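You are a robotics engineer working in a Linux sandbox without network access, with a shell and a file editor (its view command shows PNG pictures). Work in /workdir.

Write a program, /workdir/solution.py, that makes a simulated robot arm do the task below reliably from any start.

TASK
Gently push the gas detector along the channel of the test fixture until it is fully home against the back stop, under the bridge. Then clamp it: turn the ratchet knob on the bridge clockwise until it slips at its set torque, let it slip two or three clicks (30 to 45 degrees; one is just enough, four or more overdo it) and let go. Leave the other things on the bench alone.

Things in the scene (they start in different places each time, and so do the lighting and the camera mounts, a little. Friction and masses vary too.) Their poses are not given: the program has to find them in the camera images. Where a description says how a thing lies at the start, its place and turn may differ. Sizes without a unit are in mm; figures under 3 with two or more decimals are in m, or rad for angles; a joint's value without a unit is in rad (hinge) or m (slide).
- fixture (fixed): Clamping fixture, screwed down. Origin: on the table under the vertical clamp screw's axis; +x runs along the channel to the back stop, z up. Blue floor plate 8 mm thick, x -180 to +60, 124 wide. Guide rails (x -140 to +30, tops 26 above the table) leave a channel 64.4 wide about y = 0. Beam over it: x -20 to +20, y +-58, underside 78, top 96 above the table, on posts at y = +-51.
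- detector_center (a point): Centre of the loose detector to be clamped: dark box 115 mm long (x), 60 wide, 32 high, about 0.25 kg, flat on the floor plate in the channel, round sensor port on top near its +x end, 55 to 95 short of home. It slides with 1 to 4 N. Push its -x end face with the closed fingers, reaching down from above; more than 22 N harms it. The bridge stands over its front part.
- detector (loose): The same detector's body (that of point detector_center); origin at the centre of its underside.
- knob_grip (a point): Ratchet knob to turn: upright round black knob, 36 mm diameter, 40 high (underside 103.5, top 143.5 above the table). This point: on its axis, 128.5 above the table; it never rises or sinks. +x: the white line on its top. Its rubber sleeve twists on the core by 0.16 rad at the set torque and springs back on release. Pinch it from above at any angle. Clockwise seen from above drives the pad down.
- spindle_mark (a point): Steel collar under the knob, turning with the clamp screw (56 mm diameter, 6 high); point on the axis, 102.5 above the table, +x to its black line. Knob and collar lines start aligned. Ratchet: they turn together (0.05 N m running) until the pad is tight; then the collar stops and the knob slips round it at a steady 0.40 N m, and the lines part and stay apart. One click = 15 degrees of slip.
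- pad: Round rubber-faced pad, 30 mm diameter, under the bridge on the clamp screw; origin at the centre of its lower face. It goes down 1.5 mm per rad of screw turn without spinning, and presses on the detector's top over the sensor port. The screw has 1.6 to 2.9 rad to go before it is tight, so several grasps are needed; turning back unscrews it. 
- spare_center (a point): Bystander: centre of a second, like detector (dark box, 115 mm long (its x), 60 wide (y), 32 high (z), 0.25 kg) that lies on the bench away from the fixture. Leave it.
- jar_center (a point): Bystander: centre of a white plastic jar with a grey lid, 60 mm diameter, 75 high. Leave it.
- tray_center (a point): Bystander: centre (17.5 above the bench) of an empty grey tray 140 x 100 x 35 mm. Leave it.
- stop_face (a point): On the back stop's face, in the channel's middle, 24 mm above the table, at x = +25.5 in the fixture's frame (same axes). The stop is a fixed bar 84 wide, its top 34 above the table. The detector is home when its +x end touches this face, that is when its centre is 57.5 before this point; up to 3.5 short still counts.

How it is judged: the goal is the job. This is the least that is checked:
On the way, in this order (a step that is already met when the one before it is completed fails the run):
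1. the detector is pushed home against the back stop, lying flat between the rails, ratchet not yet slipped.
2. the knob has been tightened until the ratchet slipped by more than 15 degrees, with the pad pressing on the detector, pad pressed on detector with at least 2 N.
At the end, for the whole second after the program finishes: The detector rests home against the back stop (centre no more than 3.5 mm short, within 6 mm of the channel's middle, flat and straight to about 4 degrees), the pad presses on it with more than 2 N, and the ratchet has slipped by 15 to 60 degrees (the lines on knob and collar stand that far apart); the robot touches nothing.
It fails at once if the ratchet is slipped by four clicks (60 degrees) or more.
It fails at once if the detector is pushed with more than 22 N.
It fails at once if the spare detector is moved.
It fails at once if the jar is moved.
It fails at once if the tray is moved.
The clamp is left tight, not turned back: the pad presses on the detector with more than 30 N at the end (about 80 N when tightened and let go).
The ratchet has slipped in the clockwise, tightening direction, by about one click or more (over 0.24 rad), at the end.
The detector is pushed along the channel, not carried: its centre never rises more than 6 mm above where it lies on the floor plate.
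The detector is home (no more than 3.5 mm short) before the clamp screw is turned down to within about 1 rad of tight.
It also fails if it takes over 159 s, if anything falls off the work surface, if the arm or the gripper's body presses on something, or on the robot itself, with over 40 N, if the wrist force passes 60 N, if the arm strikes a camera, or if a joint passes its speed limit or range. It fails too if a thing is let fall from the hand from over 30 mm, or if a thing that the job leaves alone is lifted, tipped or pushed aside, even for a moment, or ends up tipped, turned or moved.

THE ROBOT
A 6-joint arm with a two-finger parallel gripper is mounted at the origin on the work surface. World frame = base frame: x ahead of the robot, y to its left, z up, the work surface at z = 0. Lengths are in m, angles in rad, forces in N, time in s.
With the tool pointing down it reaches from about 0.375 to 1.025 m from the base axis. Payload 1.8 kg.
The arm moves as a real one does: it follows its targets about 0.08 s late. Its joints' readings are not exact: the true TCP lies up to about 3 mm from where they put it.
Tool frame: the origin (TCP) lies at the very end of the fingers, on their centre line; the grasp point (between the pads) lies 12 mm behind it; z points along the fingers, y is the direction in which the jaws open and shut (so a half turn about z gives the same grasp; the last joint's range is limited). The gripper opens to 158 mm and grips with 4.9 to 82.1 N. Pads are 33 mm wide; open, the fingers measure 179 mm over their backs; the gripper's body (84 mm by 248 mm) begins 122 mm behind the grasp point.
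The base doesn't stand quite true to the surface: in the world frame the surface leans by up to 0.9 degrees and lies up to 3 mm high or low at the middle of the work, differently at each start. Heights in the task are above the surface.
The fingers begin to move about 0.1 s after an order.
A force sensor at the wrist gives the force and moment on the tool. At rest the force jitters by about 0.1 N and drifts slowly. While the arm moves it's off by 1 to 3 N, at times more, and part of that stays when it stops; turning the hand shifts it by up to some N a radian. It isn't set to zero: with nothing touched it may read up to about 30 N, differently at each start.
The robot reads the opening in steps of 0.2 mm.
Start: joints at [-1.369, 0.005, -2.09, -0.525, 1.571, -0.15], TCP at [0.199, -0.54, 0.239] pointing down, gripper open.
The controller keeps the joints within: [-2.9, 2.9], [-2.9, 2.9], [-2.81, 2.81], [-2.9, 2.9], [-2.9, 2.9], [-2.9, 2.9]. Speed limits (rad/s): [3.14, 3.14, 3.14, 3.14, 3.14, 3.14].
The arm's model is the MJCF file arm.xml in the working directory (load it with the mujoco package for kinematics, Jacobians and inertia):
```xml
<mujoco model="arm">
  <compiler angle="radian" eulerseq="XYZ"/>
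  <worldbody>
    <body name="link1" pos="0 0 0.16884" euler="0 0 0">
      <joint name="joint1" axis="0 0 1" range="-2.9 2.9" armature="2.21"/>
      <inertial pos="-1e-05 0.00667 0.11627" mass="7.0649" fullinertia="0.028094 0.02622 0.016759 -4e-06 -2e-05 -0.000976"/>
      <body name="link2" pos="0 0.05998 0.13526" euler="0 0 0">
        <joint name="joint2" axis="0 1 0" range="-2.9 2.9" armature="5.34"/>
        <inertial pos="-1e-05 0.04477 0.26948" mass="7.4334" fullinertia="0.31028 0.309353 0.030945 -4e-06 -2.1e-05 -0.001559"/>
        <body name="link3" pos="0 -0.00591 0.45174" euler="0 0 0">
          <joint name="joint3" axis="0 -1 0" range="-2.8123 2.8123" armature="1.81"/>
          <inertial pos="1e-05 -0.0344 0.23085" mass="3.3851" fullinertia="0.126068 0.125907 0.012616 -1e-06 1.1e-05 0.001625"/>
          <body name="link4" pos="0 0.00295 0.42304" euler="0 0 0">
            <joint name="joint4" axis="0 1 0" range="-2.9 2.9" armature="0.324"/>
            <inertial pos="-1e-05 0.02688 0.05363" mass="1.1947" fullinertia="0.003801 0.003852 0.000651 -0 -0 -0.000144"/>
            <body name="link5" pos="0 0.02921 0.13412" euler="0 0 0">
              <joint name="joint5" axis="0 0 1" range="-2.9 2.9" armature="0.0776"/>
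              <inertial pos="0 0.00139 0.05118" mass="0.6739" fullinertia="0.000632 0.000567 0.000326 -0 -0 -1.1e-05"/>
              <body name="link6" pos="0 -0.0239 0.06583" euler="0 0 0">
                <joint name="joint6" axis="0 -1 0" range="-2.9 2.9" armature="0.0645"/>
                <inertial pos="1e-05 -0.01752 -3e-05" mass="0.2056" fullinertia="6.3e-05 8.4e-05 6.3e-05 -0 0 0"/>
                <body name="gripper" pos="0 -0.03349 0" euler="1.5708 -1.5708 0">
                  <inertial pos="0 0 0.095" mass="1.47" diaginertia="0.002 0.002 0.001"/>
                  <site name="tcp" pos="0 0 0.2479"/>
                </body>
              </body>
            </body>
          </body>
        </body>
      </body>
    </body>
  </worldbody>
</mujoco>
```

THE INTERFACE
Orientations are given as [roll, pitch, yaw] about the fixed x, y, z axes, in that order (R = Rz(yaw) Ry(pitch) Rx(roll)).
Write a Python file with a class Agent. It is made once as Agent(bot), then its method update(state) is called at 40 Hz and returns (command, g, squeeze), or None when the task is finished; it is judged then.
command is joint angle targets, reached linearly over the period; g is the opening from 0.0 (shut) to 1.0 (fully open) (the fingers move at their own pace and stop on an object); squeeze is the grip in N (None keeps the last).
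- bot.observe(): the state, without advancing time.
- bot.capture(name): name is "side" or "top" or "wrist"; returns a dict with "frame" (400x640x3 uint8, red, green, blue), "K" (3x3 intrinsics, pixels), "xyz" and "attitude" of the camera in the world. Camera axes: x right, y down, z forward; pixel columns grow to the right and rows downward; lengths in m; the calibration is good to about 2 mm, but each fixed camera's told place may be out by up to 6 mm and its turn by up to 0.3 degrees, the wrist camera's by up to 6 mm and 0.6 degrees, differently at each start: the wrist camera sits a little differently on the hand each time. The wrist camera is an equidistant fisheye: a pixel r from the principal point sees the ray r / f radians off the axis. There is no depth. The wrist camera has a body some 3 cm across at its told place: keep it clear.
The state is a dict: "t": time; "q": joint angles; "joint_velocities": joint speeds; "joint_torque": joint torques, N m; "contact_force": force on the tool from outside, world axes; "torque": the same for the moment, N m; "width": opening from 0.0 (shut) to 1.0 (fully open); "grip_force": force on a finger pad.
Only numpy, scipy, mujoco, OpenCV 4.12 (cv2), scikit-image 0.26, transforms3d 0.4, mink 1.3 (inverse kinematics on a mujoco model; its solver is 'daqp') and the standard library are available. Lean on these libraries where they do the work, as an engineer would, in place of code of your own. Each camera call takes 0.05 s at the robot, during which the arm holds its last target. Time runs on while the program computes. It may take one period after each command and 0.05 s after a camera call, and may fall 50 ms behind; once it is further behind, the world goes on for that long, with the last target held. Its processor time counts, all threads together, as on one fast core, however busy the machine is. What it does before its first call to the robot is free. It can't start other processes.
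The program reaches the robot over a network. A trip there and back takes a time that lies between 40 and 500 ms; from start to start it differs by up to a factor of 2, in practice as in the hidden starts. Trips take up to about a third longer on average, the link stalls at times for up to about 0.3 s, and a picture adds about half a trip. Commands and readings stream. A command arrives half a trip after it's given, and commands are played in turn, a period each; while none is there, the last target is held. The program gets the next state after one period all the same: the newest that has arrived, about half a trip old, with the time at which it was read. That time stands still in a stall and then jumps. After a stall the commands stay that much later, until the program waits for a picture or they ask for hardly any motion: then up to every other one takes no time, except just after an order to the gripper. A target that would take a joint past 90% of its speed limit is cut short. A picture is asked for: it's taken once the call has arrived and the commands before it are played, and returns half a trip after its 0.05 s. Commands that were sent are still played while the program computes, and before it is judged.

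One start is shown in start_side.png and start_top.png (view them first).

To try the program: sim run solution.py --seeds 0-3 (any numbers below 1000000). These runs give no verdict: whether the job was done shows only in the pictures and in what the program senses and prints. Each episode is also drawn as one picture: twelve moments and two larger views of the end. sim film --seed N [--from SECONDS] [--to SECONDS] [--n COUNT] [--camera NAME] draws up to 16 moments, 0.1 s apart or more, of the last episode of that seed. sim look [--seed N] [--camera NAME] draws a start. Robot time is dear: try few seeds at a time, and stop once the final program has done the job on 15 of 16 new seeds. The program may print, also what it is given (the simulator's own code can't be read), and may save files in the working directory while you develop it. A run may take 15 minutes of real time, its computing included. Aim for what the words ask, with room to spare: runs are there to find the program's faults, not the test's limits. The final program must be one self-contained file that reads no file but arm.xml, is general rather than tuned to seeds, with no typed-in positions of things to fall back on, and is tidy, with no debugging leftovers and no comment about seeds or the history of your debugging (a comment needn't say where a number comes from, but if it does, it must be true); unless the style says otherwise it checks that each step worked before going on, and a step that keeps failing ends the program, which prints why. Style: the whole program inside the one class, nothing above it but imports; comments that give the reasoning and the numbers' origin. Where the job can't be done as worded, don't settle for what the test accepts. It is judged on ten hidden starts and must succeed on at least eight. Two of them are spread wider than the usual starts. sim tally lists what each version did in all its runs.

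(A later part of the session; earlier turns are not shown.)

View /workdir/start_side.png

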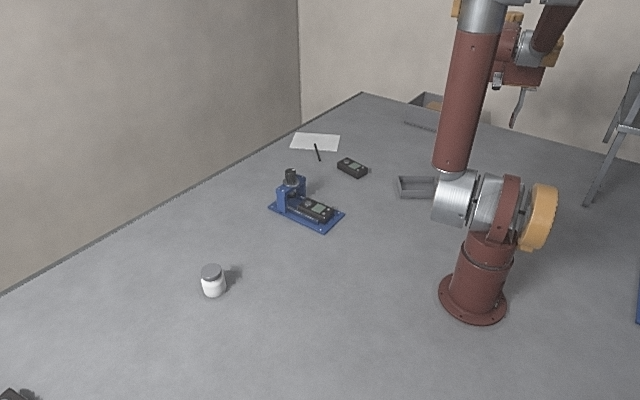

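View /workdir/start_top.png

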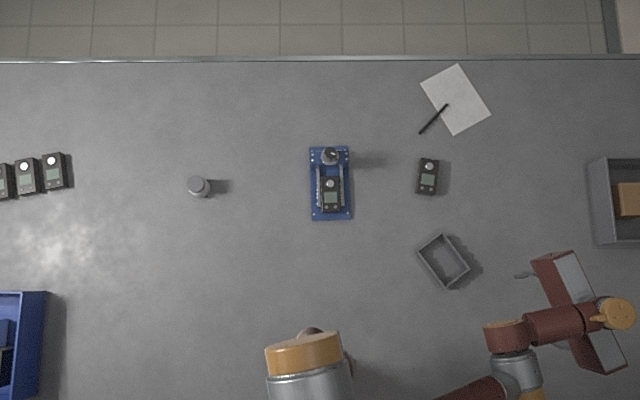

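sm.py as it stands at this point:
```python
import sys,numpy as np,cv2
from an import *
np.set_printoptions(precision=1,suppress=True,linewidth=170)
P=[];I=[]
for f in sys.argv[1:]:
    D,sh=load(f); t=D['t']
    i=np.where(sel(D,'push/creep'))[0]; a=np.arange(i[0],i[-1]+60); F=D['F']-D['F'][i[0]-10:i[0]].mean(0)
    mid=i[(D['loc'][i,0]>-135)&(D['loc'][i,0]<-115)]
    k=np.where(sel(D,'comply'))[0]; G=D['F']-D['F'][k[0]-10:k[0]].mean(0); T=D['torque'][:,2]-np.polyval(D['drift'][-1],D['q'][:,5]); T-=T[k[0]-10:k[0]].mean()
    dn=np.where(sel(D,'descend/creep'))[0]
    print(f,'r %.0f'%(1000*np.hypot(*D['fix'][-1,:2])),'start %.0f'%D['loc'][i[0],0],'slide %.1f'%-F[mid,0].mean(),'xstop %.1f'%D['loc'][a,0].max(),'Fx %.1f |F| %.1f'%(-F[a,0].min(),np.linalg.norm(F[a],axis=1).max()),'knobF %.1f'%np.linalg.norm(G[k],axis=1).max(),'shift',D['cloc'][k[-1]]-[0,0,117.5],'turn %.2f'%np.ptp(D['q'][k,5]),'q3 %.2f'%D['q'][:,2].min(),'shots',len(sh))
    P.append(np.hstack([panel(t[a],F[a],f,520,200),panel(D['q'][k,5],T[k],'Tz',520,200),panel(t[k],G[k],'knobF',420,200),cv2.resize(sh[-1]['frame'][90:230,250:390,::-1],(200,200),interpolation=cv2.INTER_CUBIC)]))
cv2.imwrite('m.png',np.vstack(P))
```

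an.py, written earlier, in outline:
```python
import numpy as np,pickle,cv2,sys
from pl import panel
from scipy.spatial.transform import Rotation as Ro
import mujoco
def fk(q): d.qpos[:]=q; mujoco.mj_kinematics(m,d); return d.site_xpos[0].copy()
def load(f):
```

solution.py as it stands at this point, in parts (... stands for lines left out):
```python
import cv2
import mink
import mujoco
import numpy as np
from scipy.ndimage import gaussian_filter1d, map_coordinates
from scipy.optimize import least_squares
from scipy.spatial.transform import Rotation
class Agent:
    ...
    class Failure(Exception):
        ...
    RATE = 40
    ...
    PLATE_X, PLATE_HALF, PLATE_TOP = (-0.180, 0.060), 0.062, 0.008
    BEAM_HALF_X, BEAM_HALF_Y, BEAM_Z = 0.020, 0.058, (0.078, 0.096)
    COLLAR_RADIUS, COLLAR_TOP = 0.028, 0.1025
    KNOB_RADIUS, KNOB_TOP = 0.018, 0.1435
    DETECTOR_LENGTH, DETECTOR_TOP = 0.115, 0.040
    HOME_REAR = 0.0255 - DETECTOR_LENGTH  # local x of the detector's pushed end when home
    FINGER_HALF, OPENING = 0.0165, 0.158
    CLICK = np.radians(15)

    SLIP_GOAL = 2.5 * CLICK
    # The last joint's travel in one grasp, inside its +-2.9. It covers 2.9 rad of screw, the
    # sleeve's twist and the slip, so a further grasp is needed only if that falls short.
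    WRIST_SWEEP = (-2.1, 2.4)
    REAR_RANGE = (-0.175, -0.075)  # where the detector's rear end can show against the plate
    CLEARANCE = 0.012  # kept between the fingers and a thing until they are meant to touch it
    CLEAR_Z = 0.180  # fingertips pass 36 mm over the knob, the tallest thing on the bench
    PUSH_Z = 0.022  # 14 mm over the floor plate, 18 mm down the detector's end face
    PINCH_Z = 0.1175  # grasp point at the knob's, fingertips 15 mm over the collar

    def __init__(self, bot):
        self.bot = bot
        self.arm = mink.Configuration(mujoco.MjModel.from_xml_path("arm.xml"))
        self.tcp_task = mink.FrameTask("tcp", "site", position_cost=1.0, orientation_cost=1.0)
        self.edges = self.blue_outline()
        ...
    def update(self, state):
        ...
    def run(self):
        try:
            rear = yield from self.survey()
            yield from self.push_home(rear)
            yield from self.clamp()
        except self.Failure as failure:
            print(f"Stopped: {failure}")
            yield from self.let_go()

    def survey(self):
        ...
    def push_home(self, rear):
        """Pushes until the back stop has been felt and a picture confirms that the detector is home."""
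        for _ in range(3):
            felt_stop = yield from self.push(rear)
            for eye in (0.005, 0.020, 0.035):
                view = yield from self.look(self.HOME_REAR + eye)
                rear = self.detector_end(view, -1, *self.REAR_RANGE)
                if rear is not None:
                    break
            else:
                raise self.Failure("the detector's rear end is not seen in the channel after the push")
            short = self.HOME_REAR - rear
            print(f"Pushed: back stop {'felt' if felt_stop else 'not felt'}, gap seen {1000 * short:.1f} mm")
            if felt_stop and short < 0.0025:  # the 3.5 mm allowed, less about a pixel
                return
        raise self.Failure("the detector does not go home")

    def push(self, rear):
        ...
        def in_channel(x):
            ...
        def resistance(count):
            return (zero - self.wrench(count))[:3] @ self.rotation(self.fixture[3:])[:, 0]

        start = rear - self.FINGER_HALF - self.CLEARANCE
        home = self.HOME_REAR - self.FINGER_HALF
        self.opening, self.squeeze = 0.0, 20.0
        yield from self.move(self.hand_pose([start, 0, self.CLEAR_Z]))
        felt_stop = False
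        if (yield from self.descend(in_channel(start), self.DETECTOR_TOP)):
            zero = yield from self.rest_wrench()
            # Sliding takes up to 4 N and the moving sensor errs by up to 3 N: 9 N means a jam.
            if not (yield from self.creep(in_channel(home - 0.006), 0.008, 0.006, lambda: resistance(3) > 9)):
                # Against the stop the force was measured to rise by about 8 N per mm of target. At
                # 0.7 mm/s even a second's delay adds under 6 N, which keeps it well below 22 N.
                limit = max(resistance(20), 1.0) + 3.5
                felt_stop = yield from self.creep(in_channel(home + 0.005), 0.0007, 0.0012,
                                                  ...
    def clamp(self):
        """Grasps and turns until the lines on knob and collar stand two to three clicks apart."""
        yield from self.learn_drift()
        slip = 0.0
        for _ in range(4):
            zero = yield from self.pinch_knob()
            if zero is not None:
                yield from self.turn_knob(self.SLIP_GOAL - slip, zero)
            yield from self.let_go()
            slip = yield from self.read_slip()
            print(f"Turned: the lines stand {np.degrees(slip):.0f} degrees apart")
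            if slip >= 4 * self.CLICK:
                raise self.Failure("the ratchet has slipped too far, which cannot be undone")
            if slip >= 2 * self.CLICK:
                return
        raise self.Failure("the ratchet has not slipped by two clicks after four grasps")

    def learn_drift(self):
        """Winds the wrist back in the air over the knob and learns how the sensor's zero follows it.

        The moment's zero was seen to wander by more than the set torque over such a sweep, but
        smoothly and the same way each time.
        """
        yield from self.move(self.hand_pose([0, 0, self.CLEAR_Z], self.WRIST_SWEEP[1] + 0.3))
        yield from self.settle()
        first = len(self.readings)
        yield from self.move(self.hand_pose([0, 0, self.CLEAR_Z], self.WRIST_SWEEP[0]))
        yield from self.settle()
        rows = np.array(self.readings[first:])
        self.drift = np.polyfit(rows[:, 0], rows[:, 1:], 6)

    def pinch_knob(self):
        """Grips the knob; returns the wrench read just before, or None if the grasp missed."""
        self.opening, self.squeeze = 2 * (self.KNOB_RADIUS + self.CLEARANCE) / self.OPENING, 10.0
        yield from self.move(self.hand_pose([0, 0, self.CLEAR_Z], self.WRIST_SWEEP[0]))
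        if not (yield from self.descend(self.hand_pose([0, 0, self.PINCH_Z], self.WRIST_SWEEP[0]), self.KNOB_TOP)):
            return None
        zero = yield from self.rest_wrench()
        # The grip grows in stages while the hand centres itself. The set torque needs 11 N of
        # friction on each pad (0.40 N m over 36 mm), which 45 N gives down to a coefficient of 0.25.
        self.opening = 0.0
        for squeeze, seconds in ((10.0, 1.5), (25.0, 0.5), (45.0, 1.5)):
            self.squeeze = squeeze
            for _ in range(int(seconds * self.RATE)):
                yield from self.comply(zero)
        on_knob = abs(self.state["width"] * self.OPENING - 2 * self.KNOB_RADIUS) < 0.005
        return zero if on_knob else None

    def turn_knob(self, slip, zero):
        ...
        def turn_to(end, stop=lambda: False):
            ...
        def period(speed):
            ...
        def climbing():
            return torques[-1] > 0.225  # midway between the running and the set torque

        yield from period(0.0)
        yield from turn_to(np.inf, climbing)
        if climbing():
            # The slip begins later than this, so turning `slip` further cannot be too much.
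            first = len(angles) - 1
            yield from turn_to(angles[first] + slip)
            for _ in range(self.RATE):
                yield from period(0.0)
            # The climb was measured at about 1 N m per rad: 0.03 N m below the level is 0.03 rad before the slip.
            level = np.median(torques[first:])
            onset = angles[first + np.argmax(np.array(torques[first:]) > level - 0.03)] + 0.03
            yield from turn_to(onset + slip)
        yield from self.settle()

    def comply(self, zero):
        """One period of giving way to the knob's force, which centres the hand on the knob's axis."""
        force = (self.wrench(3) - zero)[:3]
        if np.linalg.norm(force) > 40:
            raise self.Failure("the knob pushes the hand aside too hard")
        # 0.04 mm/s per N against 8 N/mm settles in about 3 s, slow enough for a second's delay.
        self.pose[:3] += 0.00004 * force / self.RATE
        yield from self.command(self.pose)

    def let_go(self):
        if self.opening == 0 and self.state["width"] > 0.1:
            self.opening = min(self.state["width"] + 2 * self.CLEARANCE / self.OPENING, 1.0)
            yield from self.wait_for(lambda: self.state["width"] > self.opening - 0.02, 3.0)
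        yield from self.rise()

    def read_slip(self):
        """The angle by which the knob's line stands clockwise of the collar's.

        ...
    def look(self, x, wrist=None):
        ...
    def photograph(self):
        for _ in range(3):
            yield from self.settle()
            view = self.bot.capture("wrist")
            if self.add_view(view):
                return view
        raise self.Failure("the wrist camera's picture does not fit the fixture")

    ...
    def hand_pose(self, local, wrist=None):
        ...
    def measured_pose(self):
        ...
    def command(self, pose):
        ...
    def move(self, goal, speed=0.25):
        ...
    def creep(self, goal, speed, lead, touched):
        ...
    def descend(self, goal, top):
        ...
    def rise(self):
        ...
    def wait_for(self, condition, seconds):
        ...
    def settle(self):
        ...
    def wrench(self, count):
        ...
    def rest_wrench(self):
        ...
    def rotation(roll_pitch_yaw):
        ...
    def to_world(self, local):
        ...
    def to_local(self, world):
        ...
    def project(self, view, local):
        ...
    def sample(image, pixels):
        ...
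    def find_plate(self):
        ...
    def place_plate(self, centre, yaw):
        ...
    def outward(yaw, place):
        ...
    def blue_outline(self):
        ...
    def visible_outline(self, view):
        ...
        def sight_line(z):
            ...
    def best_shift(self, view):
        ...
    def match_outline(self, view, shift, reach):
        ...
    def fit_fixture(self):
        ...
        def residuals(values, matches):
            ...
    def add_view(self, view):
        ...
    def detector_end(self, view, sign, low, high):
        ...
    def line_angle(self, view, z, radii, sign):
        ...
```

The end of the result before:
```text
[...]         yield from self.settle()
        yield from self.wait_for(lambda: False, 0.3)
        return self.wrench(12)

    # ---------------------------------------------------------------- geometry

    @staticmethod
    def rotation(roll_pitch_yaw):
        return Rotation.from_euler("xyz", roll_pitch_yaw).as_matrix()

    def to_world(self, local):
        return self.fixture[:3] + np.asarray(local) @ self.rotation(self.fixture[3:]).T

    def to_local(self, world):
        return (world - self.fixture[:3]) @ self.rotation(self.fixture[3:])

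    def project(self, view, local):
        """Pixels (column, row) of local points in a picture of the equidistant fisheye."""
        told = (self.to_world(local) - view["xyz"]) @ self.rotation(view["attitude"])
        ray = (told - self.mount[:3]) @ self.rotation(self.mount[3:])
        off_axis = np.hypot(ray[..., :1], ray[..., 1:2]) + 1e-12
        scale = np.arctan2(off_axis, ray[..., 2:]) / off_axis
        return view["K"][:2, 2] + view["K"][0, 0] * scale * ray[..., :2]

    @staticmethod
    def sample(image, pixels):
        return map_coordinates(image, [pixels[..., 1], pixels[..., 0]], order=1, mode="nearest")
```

```bash
cd /workdir; python - <<'E'
s=open('solution.py').read()
def rep(a,b):
    global s
    assert s.count(a)==1,a
    s=s.replace(a,b)
rep("the tallest thing on the bench","the tallest of the task's things")
rep("# grasp point at the knob's, fingertips 15 mm over the collar","# fingertips 15 mm over the collar, 26 mm down the knob")
rep("by more than the set torque over such a sweep, but\n        smoothly","by about the set torque over such a sweep, but\n        smoothly")
rep("        for _ in range(4):\n            zero","        for _ in range(3):\n            zero")
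rep("after four grasps","after three grasps")
rep("                limit = max(resistance(20), 1.0) + 3.5\n","""                # The stop counts as felt 3.5 N above the sliding force, and never at the 4 N sliding may take.
                limit = max(resistance(20) + 3.5, 5.0)
""")
rep("""            yield from self.clamp()
""","""            yield from self.clamp()
            print("Done: the detector is home and clamped")
""")
rep("""            # The climb was measured at about 1 N m per rad: 0.03 N m below the level is 0.03 rad before the slip.
""","""            # The climb was measured at about 1 N m per rad, so the torque comes within 0.03 N m
            # of its final level 0.03 rad before the slip begins.
""")
rep("""            for _ in range(self.RATE):
                yield from period(0.0)""","""            for _ in range(self.RATE):  # a second for the readings to catch up
                yield from period(0.0)""")
open('solution.py','w').write(s)
E
sim run solution.py --seeds 200-207
```

```text
seed 200: ran (92.85 s, 0.07 s of it while the program computed)
  peaks (forces smoothed over 0.04 s; joint_speed as a share of its limit): {'wrist_N': 20.85, 'joint_speed': 0.48}
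  printed:
    Pushed: back stop felt, gap seen -0.0 mm
    Turned: the lines stand 35 degrees apart
    Done: the detector is home and clamped
seed 201: ran (96.78 s, 0.26 s of it while the program computed)
  peaks (forces smoothed over 0.04 s; joint_speed as a share of its limit): {'wrist_N': 22.18, 'joint_speed': 0.48}
  printed:
    Pushed: back stop felt, gap seen -0.3 mm
    Turned: the lines stand 35 degrees apart
    Done: the detector is home and clamped
seed 202: ran (89.95 s, 0.19 s of it while the program computed)
  peaks (forces smoothed over 0.04 s; joint_speed as a share of its limit): {'wrist_N': 9.76, 'joint_speed': 0.48}
  printed:
    Pushed: back stop felt, gap seen -0.3 mm
    Turned: the lines stand 36 degrees apart
    Done: the detector is home and clamped
seed 203: ran (96.4 s, 0.2 s of it while the program computed)
  peaks (forces smoothed over 0.04 s; joint_speed as a share of its limit): {'wrist_N': 11.3, 'joint_speed': 0.48}
  printed:
    Pushed: back stop felt, gap seen -0.0 mm
    Turned: the lines stand 34 degrees apart
    Done: the detector is home and clamped
seed 204: ran (89.72 s, 0.18 s of it while the program computed)
  peaks (forces smoothed over 0.04 s; joint_speed as a share of its limit): {'wrist_N': 9.98, 'joint_speed': 0.48}
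  printed:
    Pushed: back stop felt, gap seen -0.3 mm
    Turned: the lines stand 36 degrees apart
    Done: the detector is home and clamped
seed 205: ran (91.97 s, 0.05 s of it while the program computed)
  peaks (forces smoothed over 0.04 s; joint_speed as a share of its limit): {'wrist_N': 10.44, 'joint_speed': 0.48}
  printed:
    Pushed: back stop felt, gap seen 0.2 mm
    Turned: the lines stand 36 degrees apart
    Done: the detector is home and clamped
seed 206: ran (91.13 s, 0.16 s of it while the program computed)
  peaks (forces smoothed over 0.04 s; joint_speed as a share of its limit): {'wrist_N': 12.22, 'joint_speed': 0.48}
  printed:
    Pushed: back stop felt, gap seen -0.0 mm
    Turned: the lines stand 34 degrees apart
    Done: the detector is home and clamped
seed 207: ran (94.41 s, 0.13 s of it while the program computed)
  peaks (forces smoothed over 0.04 s; joint_speed as a share of its limit): {'wrist_N': 12.35, 'joint_speed': 0.48}
  printed:
    Pushed: back stop felt, gap seen 0.2 mm
    Turned: the lines stand 36 degrees apart
    Done: the detector is home and clamped
seed 200 drawn, picture: /workdir/pics/film_21_200.png
seed 201 drawn, picture: /workdir/pics/film_21_201.png
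seed 202 drawn, picture: /workdir/pics/film_21_202.png
seed 203 drawn, picture: /workdir/pics/film_21_203.png
seed 204 drawn, picture: /workdir/pics/film_21_204.png
seed 205 drawn, picture: /workdir/pics/film_21_205.png
seed 206 drawn, picture: /workdir/pics/film_21_206.png
seed 207 drawn, picture: /workdir/pics/film_21_207.png
8 run
```

```bash
cd /workdir; mv d/r_* old/; cat solution.py wrap.txt > dev.py; sim run dev.py --seeds 200-201 | grep -v drawn; python sm.py $(ls -tr d/r_*); cp m.png m3.png; python an.py $(ls -tr d/r_* | tail -1) >/dev/null
```

View /workdir/m3.png

View /workdir/m.png

```text
seed 200: ran (92.94 s, 0.16 s of it while the program computed)
  peaks (forces smoothed over 0.04 s; joint_speed as a share of its limit): {'wrist_N': 20.85, 'joint_speed': 0.48}
  printed:
    Pushed: back stop felt, gap seen -0.0 mm
    Turned: the lines stand 35 degrees apart
    Done: the detector is home and clamped
    d/r_570_23.pkl
seed 201: ran (96.53 s, 0.13 s of it while the program computed)
  peaks (forces smoothed over 0.04 s; joint_speed as a share of its limit): {'wrist_N': 18.76, 'joint_speed': 0.48}
  printed:
    Pushed: back stop felt, gap seen -0.3 mm
    Turned: the lines stand 35 degrees apart
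    Done: the detector is home and clamped
    d/r_544_34.pkl
2 run
d/r_570_23.pkl r 571 start -191 slide 1.6 xstop -105.5 Fx 7.6 |F| 11.0 knobF 10.3 shift [-1.7 -0.9  1.3] turn 3.05 q3 -2.74 shots 7
d/r_544_34.pkl r 546 start -186 slide 0.7 xstop -105.5 Fx 7.7 |F| 11.2 knobF 17.4 shift [-1.  -0.7  1. ] turn 3.32 q3 -2.76 shots 7
```

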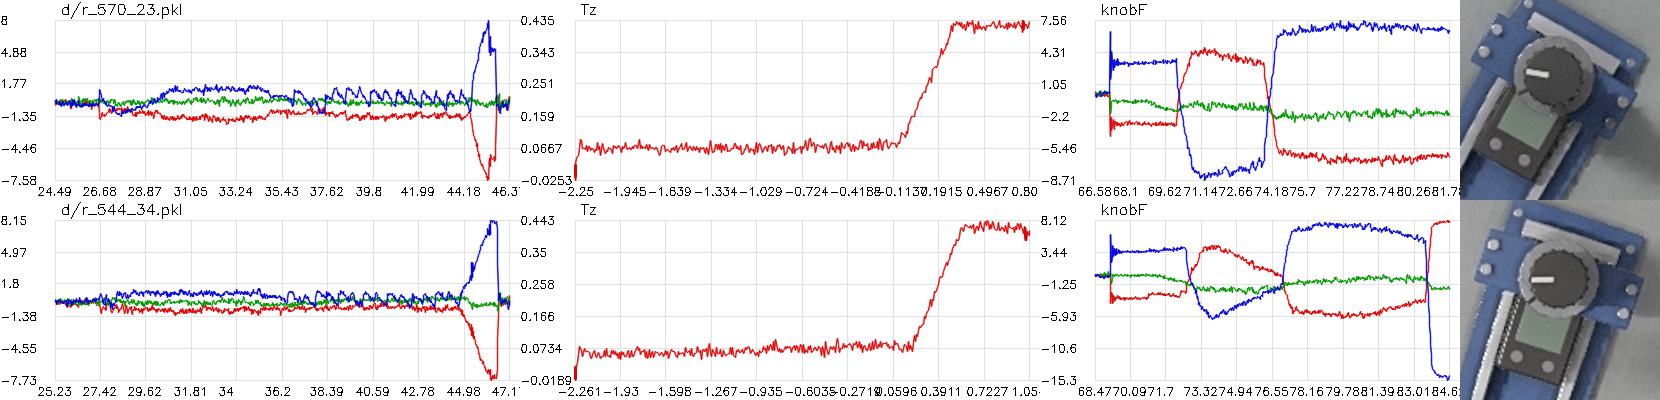

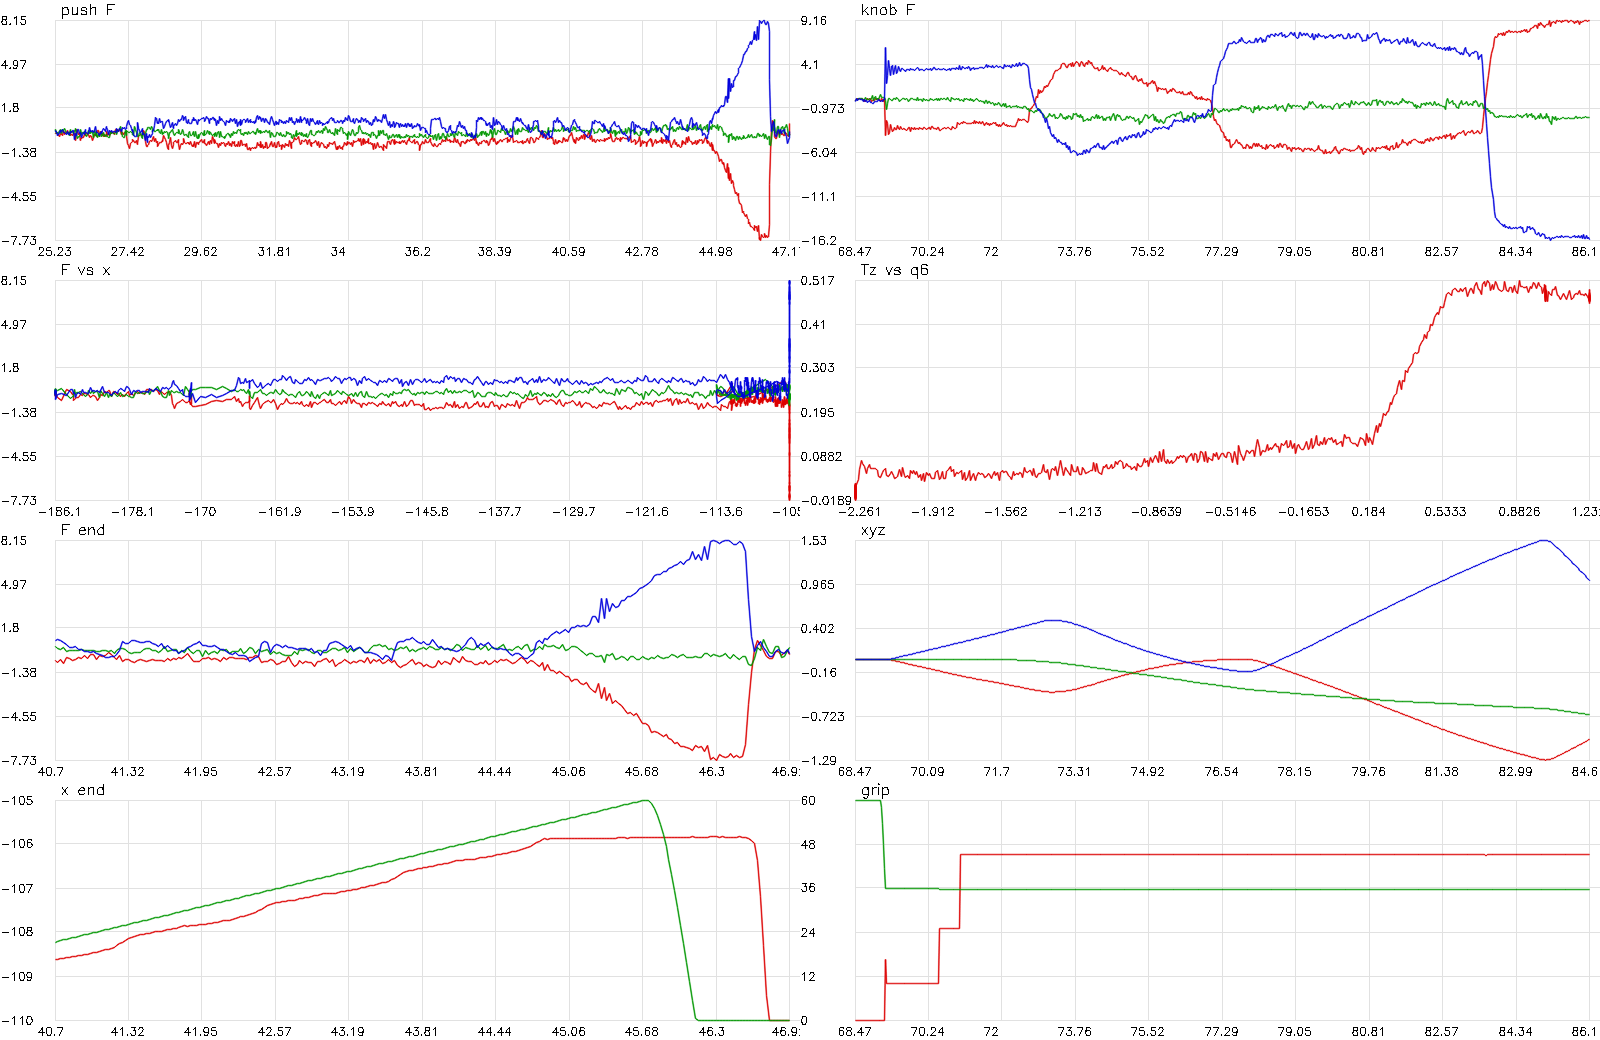

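```bash
cd /workdir; python - <<'E'
from an import *
import glob
for f in sorted(glob.glob('d/r_*')+glob.glob('old/r_*')):
    D,sh=load(f); F=np.linalg.norm(D['contact_force']-np.median(D['contact_force'][:300],0),axis=1); i=F.argmax(); print(f,'%.1f'%F[i],'%.1f'%D['t'][i],D['ph'][i], 'w %.1f'%(D['width'][i]*158))
D,sh=load('d/r_570_23.pkl'); k=np.where(sel(D,'comply'))[0]; a=np.arange(k[-1]-120,k[-1]+130)
cv2.imwrite('m.png',np.vstack([panel(D['t'][a],D['F'][a]-D['F'][k[0]-5],'F'),panel(D['t'][a],D['width'][a]*158,'w'),panel(D['t'][a],(D['q']-D['cmd'])[a,:4].clip(-.004,.004),'qerr')]))
E
```

View /workdir/m.png

```text
d/r_544_34.pkl 18.9 86.3 run/clamp/turn_knob/settle/wait_for w 35.5
d/r_570_23.pkl 20.4 82.8 run/clamp/turn_knob/settle/wait_for w 35.5
old/r_554_73.pkl 9.6 76.3 run/clamp/turn_knob/turn_to/period/comply/command w 35.5
old/r_583_21.pkl 12.3 87.3 run/clamp/turn_knob/settle/wait_for w 35.5
old/r_611_14.pkl 9.1 47.0 run/push_home/push/move/command w 0.5
old/r_620_-108.pkl 12.0 45.9 run/push_home/push/move/command w 0.5
old/r_637_181.pkl 10.2 48.7 run/push_home/push/move/command w 0.5
old/r_651_-123.pkl 10.5 43.1 run/push_home/push/move/command w 0.5
old/r_660_4.pkl 10.5 46.4 run/push_home/push/move/command w 0.5
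old/r_683_-45.pkl 11.4 44.7 run/push_home/push/rise/move/command w 0.5
```

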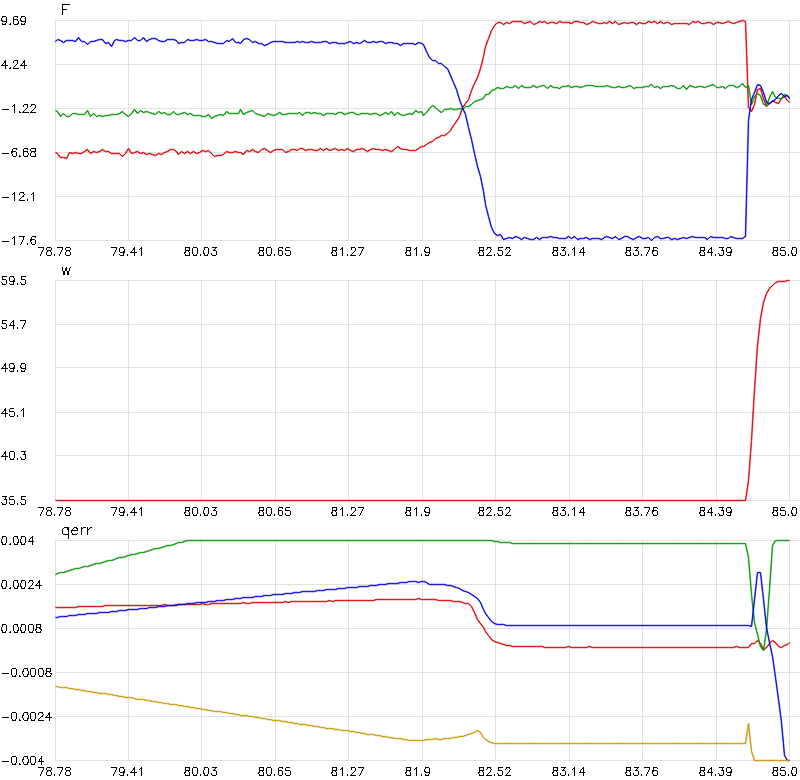

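```bash
cd /workdir; python - <<'E'
s=open('solution.py').read()
def rep(a,b):
    global s
    assert s.count(a)==1,a
    s=s.replace(a,b)
i=s.index('    def comply('); j=s.index('    def let_go(')
s=s[:i]+'''    def comply(self, zero):
        """One period of giving way to the knob's force, in case the hand is off the knob's axis."""
        force = (self.wrench(3) - zero)[:3]
        size = np.linalg.norm(force)
        if size > 40:  # well short of the wrist's 60 N limit
            raise self.Failure("the knob pushes the hand aside too hard")
        # Forces up to about 10 N do not ease when the target moves, as the joints stick, so only the
        # excess counts. 0.04 mm/s per N against 8 N/mm is slow enough for a second's delay.
        if size > 10:
            self.pose[:3] += 0.00004 * force * (1 - 10 / size) / self.RATE
        yield from self.command(self.pose)

'''+s[j:]
rep("# The grip grows in stages while the hand centres itself. The set torque needs 11 N of","# The grip grows in stages, so that the hand has time to give way. The set torque needs 11 N of")
open('solution.py','w').write(s)
E
mv d/r_* old/; cat solution.py wrap.txt > dev.py; sim run dev.py --seeds 200-201 | grep -v drawn; python sm.py $(ls -tr d/r_*)
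```

View /workdir/m.png

```text
seed 200: ran (91.58 s, 0.15 s of it while the program computed)
  peaks (forces smoothed over 0.04 s; joint_speed as a share of its limit): {'wrist_N': 10.04, 'joint_speed': 0.48}
  printed:
    Pushed: back stop felt, gap seen -0.0 mm
    Turned: the lines stand 35 degrees apart
    Done: the detector is home and clamped
    d/r_570_23.pkl
seed 201: ran (96.54 s, 0.14 s of it while the program computed)
  peaks (forces smoothed over 0.04 s; joint_speed as a share of its limit): {'wrist_N': 13.92, 'joint_speed': 0.48}
  printed:
    Pushed: back stop felt, gap seen -0.3 mm
    Turned: the lines stand 35 degrees apart
    Done: the detector is home and clamped
    d/r_544_34.pkl
2 run
d/r_570_23.pkl r 571 start -191 slide 1.6 xstop -105.5 Fx 7.6 |F| 11.0 knobF 9.6 shift [0. 0. 0.] turn 3.05 q3 -2.74 shots 7
d/r_544_34.pkl r 546 start -186 slide 0.7 xstop -105.5 Fx 7.7 |F| 11.2 knobF 14.7 shift [-0.7  0.1  0.8] turn 3.32 q3 -2.76 shots 7
```

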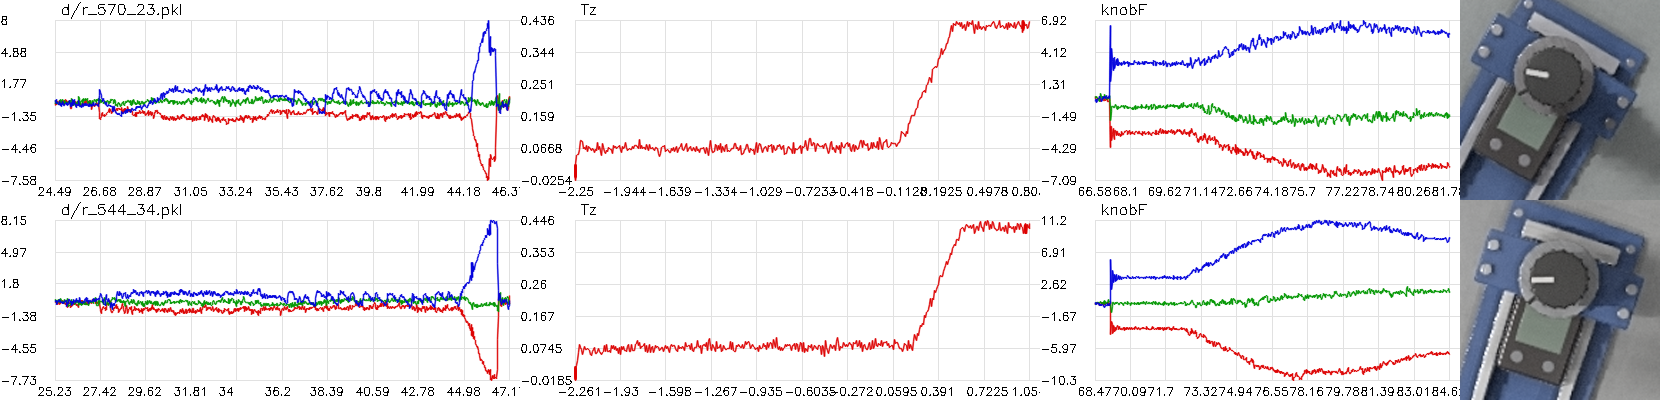

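```bash
cd /workdir; sim run solution.py --seeds 300-307 > f1.txt; grep -v drawn f1.txt | sed 's/(forces.*limit)//'
```

```text
seed 300: ran (89.64 s, 0.21 s of it while the program computed)
  peaks : {'wrist_N': 9.32, 'joint_speed': 0.48}
  printed:
    Pushed: back stop felt, gap seen -0.0 mm
    Turned: the lines stand 35 degrees apart
    Done: the detector is home and clamped
seed 301: ran (89.03 s, 0.07 s of it while the program computed)
  peaks : {'wrist_N': 9.77, 'joint_speed': 0.49}
  printed:
    Pushed: back stop felt, gap seen -0.0 mm
    Turned: the lines stand 37 degrees apart
    Done: the detector is home and clamped
seed 302: ran (94.94 s, 0.12 s of it while the program computed)
  peaks : {'wrist_N': 9.13, 'joint_speed': 0.48}
  printed:
    Pushed: back stop felt, gap seen -0.3 mm
    Turned: the lines stand 35 degrees apart
    Done: the detector is home and clamped
seed 303: ran (86.53 s, 0.11 s of it while the program computed)
  peaks : {'wrist_N': 9.02, 'joint_speed': 0.48}
  printed:
    Pushed: back stop felt, gap seen -0.0 mm
    Turned: the lines stand 35 degrees apart
    Done: the detector is home and clamped
seed 304: ran (97.67 s, 0.2 s of it while the program computed)
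  peaks : {'wrist_N': 11.85, 'joint_speed': 0.48}
  printed:
    Pushed: back stop felt, gap seen -0.0 mm
    Turned: the lines stand 36 degrees apart
    Done: the detector is home and clamped
seed 305: ran (97.32 s, 0.12 s of it while the program computed)
  peaks : {'wrist_N': 12.07, 'joint_speed': 0.48}
  printed:
    Pushed: back stop felt, gap seen -0.0 mm
    Turned: the lines stand 37 degrees apart
    Done: the detector is home and clamped
seed 306: ran (93.6 s, 0.15 s of it while the program computed)
  peaks : {'wrist_N': 9.83, 'joint_speed': 0.48}
  printed:
    Pushed: back stop felt, gap seen -0.3 mm
    Turned: the lines stand 37 degrees apart
    Done: the detector is home and clamped
seed 307: ran (93.27 s, 0.23 s of it while the program computed)
  peaks : {'wrist_N': 10.41, 'joint_speed': 0.48}
  printed:
    Pushed: back stop felt, gap seen -0.0 mm
    Turned: the lines stand 37 degrees apart
    Done: the detector is home and clamped
8 run
```

```bash
cd /workdir; sim run solution.py --seeds 308-315 > f2.txt; grep -v drawn f2.txt | sed 's/(forces.*limit)//'; python - <<'E'
import cv2,numpy as np,re
fs=re.findall(r'picture: (\S+)',open('f1.txt').read()+open('f2.txt').read()); print(fs[-1])
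T=[];U=[]
for f in fs:
    im=cv2.imread(f); T.append(cv2.resize(im[815:955,235:375],None,fx=2.6,fy=2.6,interpolation=cv2.INTER_CUBIC))
    U.append(np.hstack([im[40:200,60:260],im[490:650,960:1160]]))
cv2.imwrite('m.png',np.vstack([np.hstack(T[i:i+4]) for i in range(0,16,4)]))
cv2.imwrite('m2.png',np.vstack([np.hstack(U[i:i+4]) for i in range(0,16,4)]))
E
sim tally | tail -30
```

View /workdir/m.png

View /workdir/m2.png

```text
seed 308: ran (94.12 s, 0.28 s of it while the program computed)
  peaks : {'wrist_N': 11.37, 'joint_speed': 0.48}
  printed:
    Pushed: back stop felt, gap seen 0.5 mm
    Turned: the lines stand 36 degrees apart
    Done: the detector is home and clamped
seed 309: ran (95.88 s, 0.25 s of it while the program computed)
  peaks : {'wrist_N': 11.47, 'joint_speed': 0.48}
  printed:
    Pushed: back stop felt, gap seen 0.5 mm
    Turned: the lines stand 34 degrees apart
    Done: the detector is home and clamped
seed 310: ran (95.5 s, 0.28 s of it while the program computed)
  peaks : {'wrist_N': 10.88, 'joint_speed': 0.48}
  printed:
    Pushed: back stop felt, gap seen -0.5 mm
    Turned: the lines stand 37 degrees apart
    Done: the detector is home and clamped
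seed 311: ran (97.82 s, 0.26 s of it while the program computed)
  peaks : {'wrist_N': 13.31, 'joint_speed': 0.48}
  printed:
    Pushed: back stop felt, gap seen 0.2 mm
    Turned: the lines stand 35 degrees apart
    Done: the detector is home and clamped
seed 312: ran (93.7 s, 0.25 s of it while the program computed)
  peaks : {'wrist_N': 8.8, 'joint_speed': 0.48}
  printed:
    Pushed: back stop felt, gap seen -0.0 mm
    Turned: the lines stand 35 degrees apart
    Done: the detector is home and clamped
seed 313: ran (92.49 s, 0.44 s of it while the program computed)
  peaks : {'wrist_N': 10.43, 'joint_speed': 0.48}
  printed:
    Pushed: back stop felt, gap seen -0.3 mm
    Turned: the lines stand 36 degrees apart
    Done: the detector is home and clamped
seed 314: ran (92.74 s, 0.36 s of it while the program computed)
  peaks : {'wrist_N': 10.4, 'joint_speed': 0.48}
  printed:
    Pushed: back stop felt, gap seen -0.0 mm
    Turned: the lines stand 35 degrees apart
    Done: the detector is home and clamped
seed 315: ran (87.84 s, 0.19 s of it while the program computed)
  peaks : {'wrist_N': 9.35, 'joint_speed': 0.48}
  printed:
    Pushed: back stop felt, gap seen -0.8 mm
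    Turned: the lines stand 36 degrees apart
    Done: the detector is home and clamped
8 run
/workdir/pics/film_41_315.png
version 1, probe0.py: 1 runs, on seeds 1; peak wrist force 1 N, highest fall 0 mm, largest shift of a thing to be left alone 0 mm
version 2, probe1.py: 2 runs, on seeds 1-2; peak wrist force 3 N, highest fall 0 mm, largest shift of a thing to be left alone 0 mm
version 3, dev.py: 1 runs, on seeds 2; peak wrist force 12 N, highest fall 0 mm, largest shift of a thing to be left alone 0 mm
version 4, dev.py: 4 runs, on seeds 3-6; peak wrist force 16 N, highest fall 0 mm, largest shift of a thing to be left alone 0 mm
version 5, dev.py: 4 runs, on seeds 5,7-9; peak wrist force 12 N, highest fall 0 mm, largest shift of a thing to be left alone 0 mm
version 6, dev2.py: 1 runs, on seeds 10; peak wrist force 12 N, highest fall 0 mm, largest shift of a thing to be left alone 0 mm
version 7, solution.py: 8 runs, on seeds 200-207; peak wrist force 22 N, highest fall 0 mm, largest shift of a thing to be left alone 0 mm
version 8, dev.py: 2 runs, on seeds 200-201; peak wrist force 21 N, highest fall 0 mm, largest shift of a thing to be left alone 0 mm
version 9, dev.py: 2 runs, on seeds 200-201; peak wrist force 14 N, highest fall 0 mm, largest shift of a thing to be left alone 0 mm
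version 10, solution.py as it stands: 16 runs, on seeds 300-315; peak wrist force 13 N, highest fall 0 mm, largest shift of a thing to be left alone 0 mm
```

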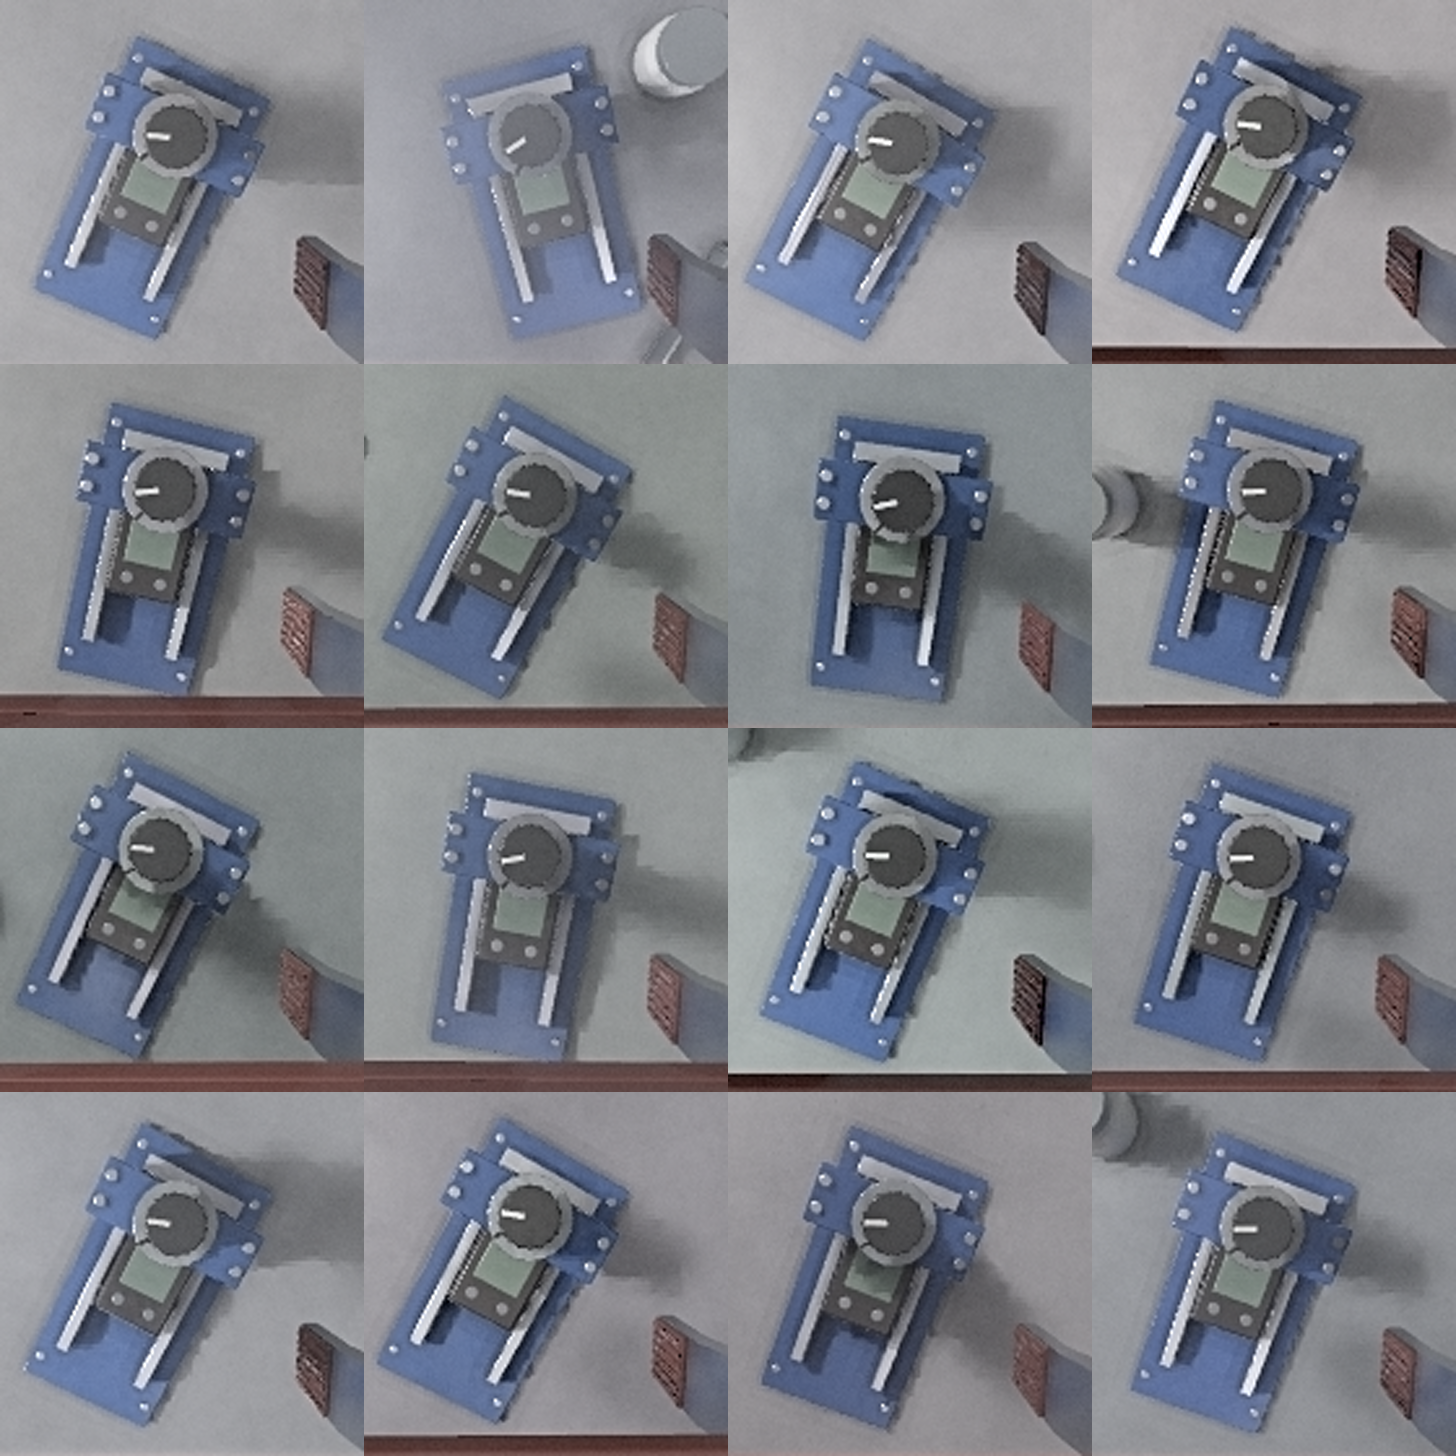

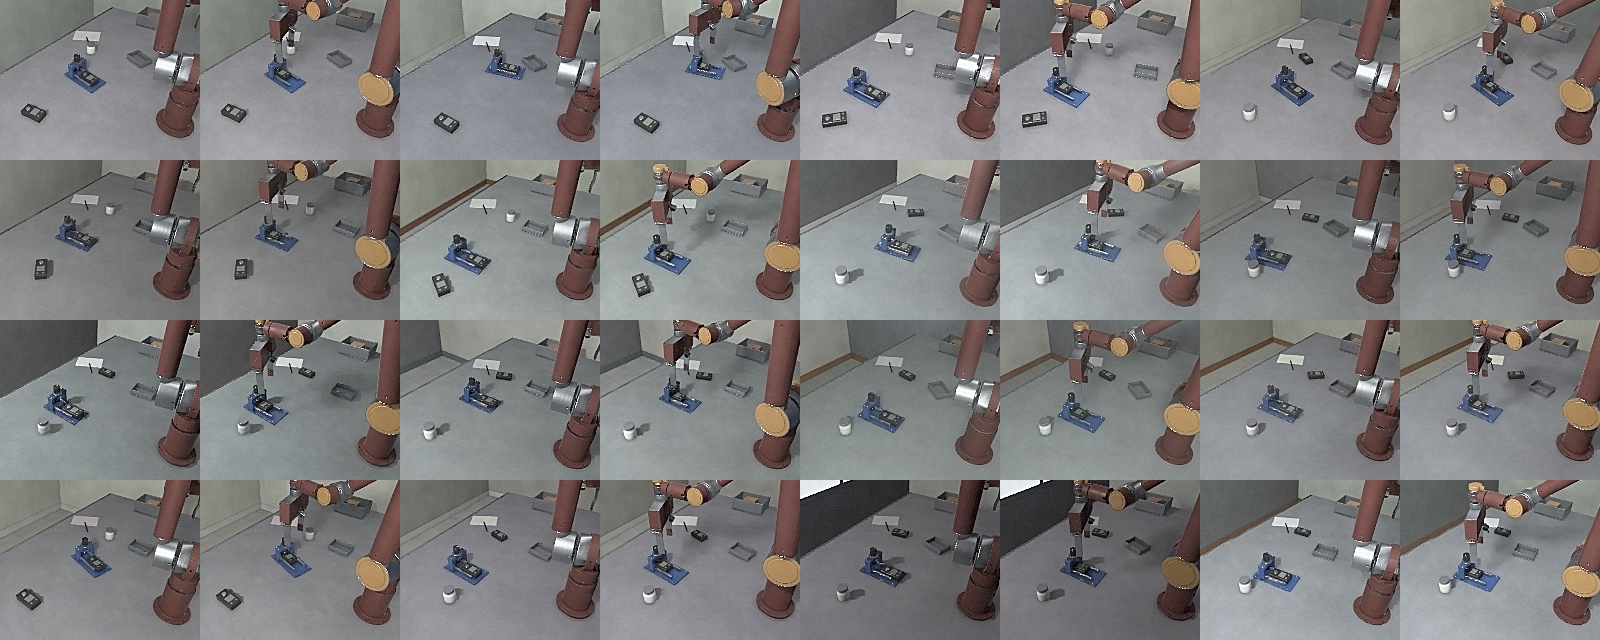

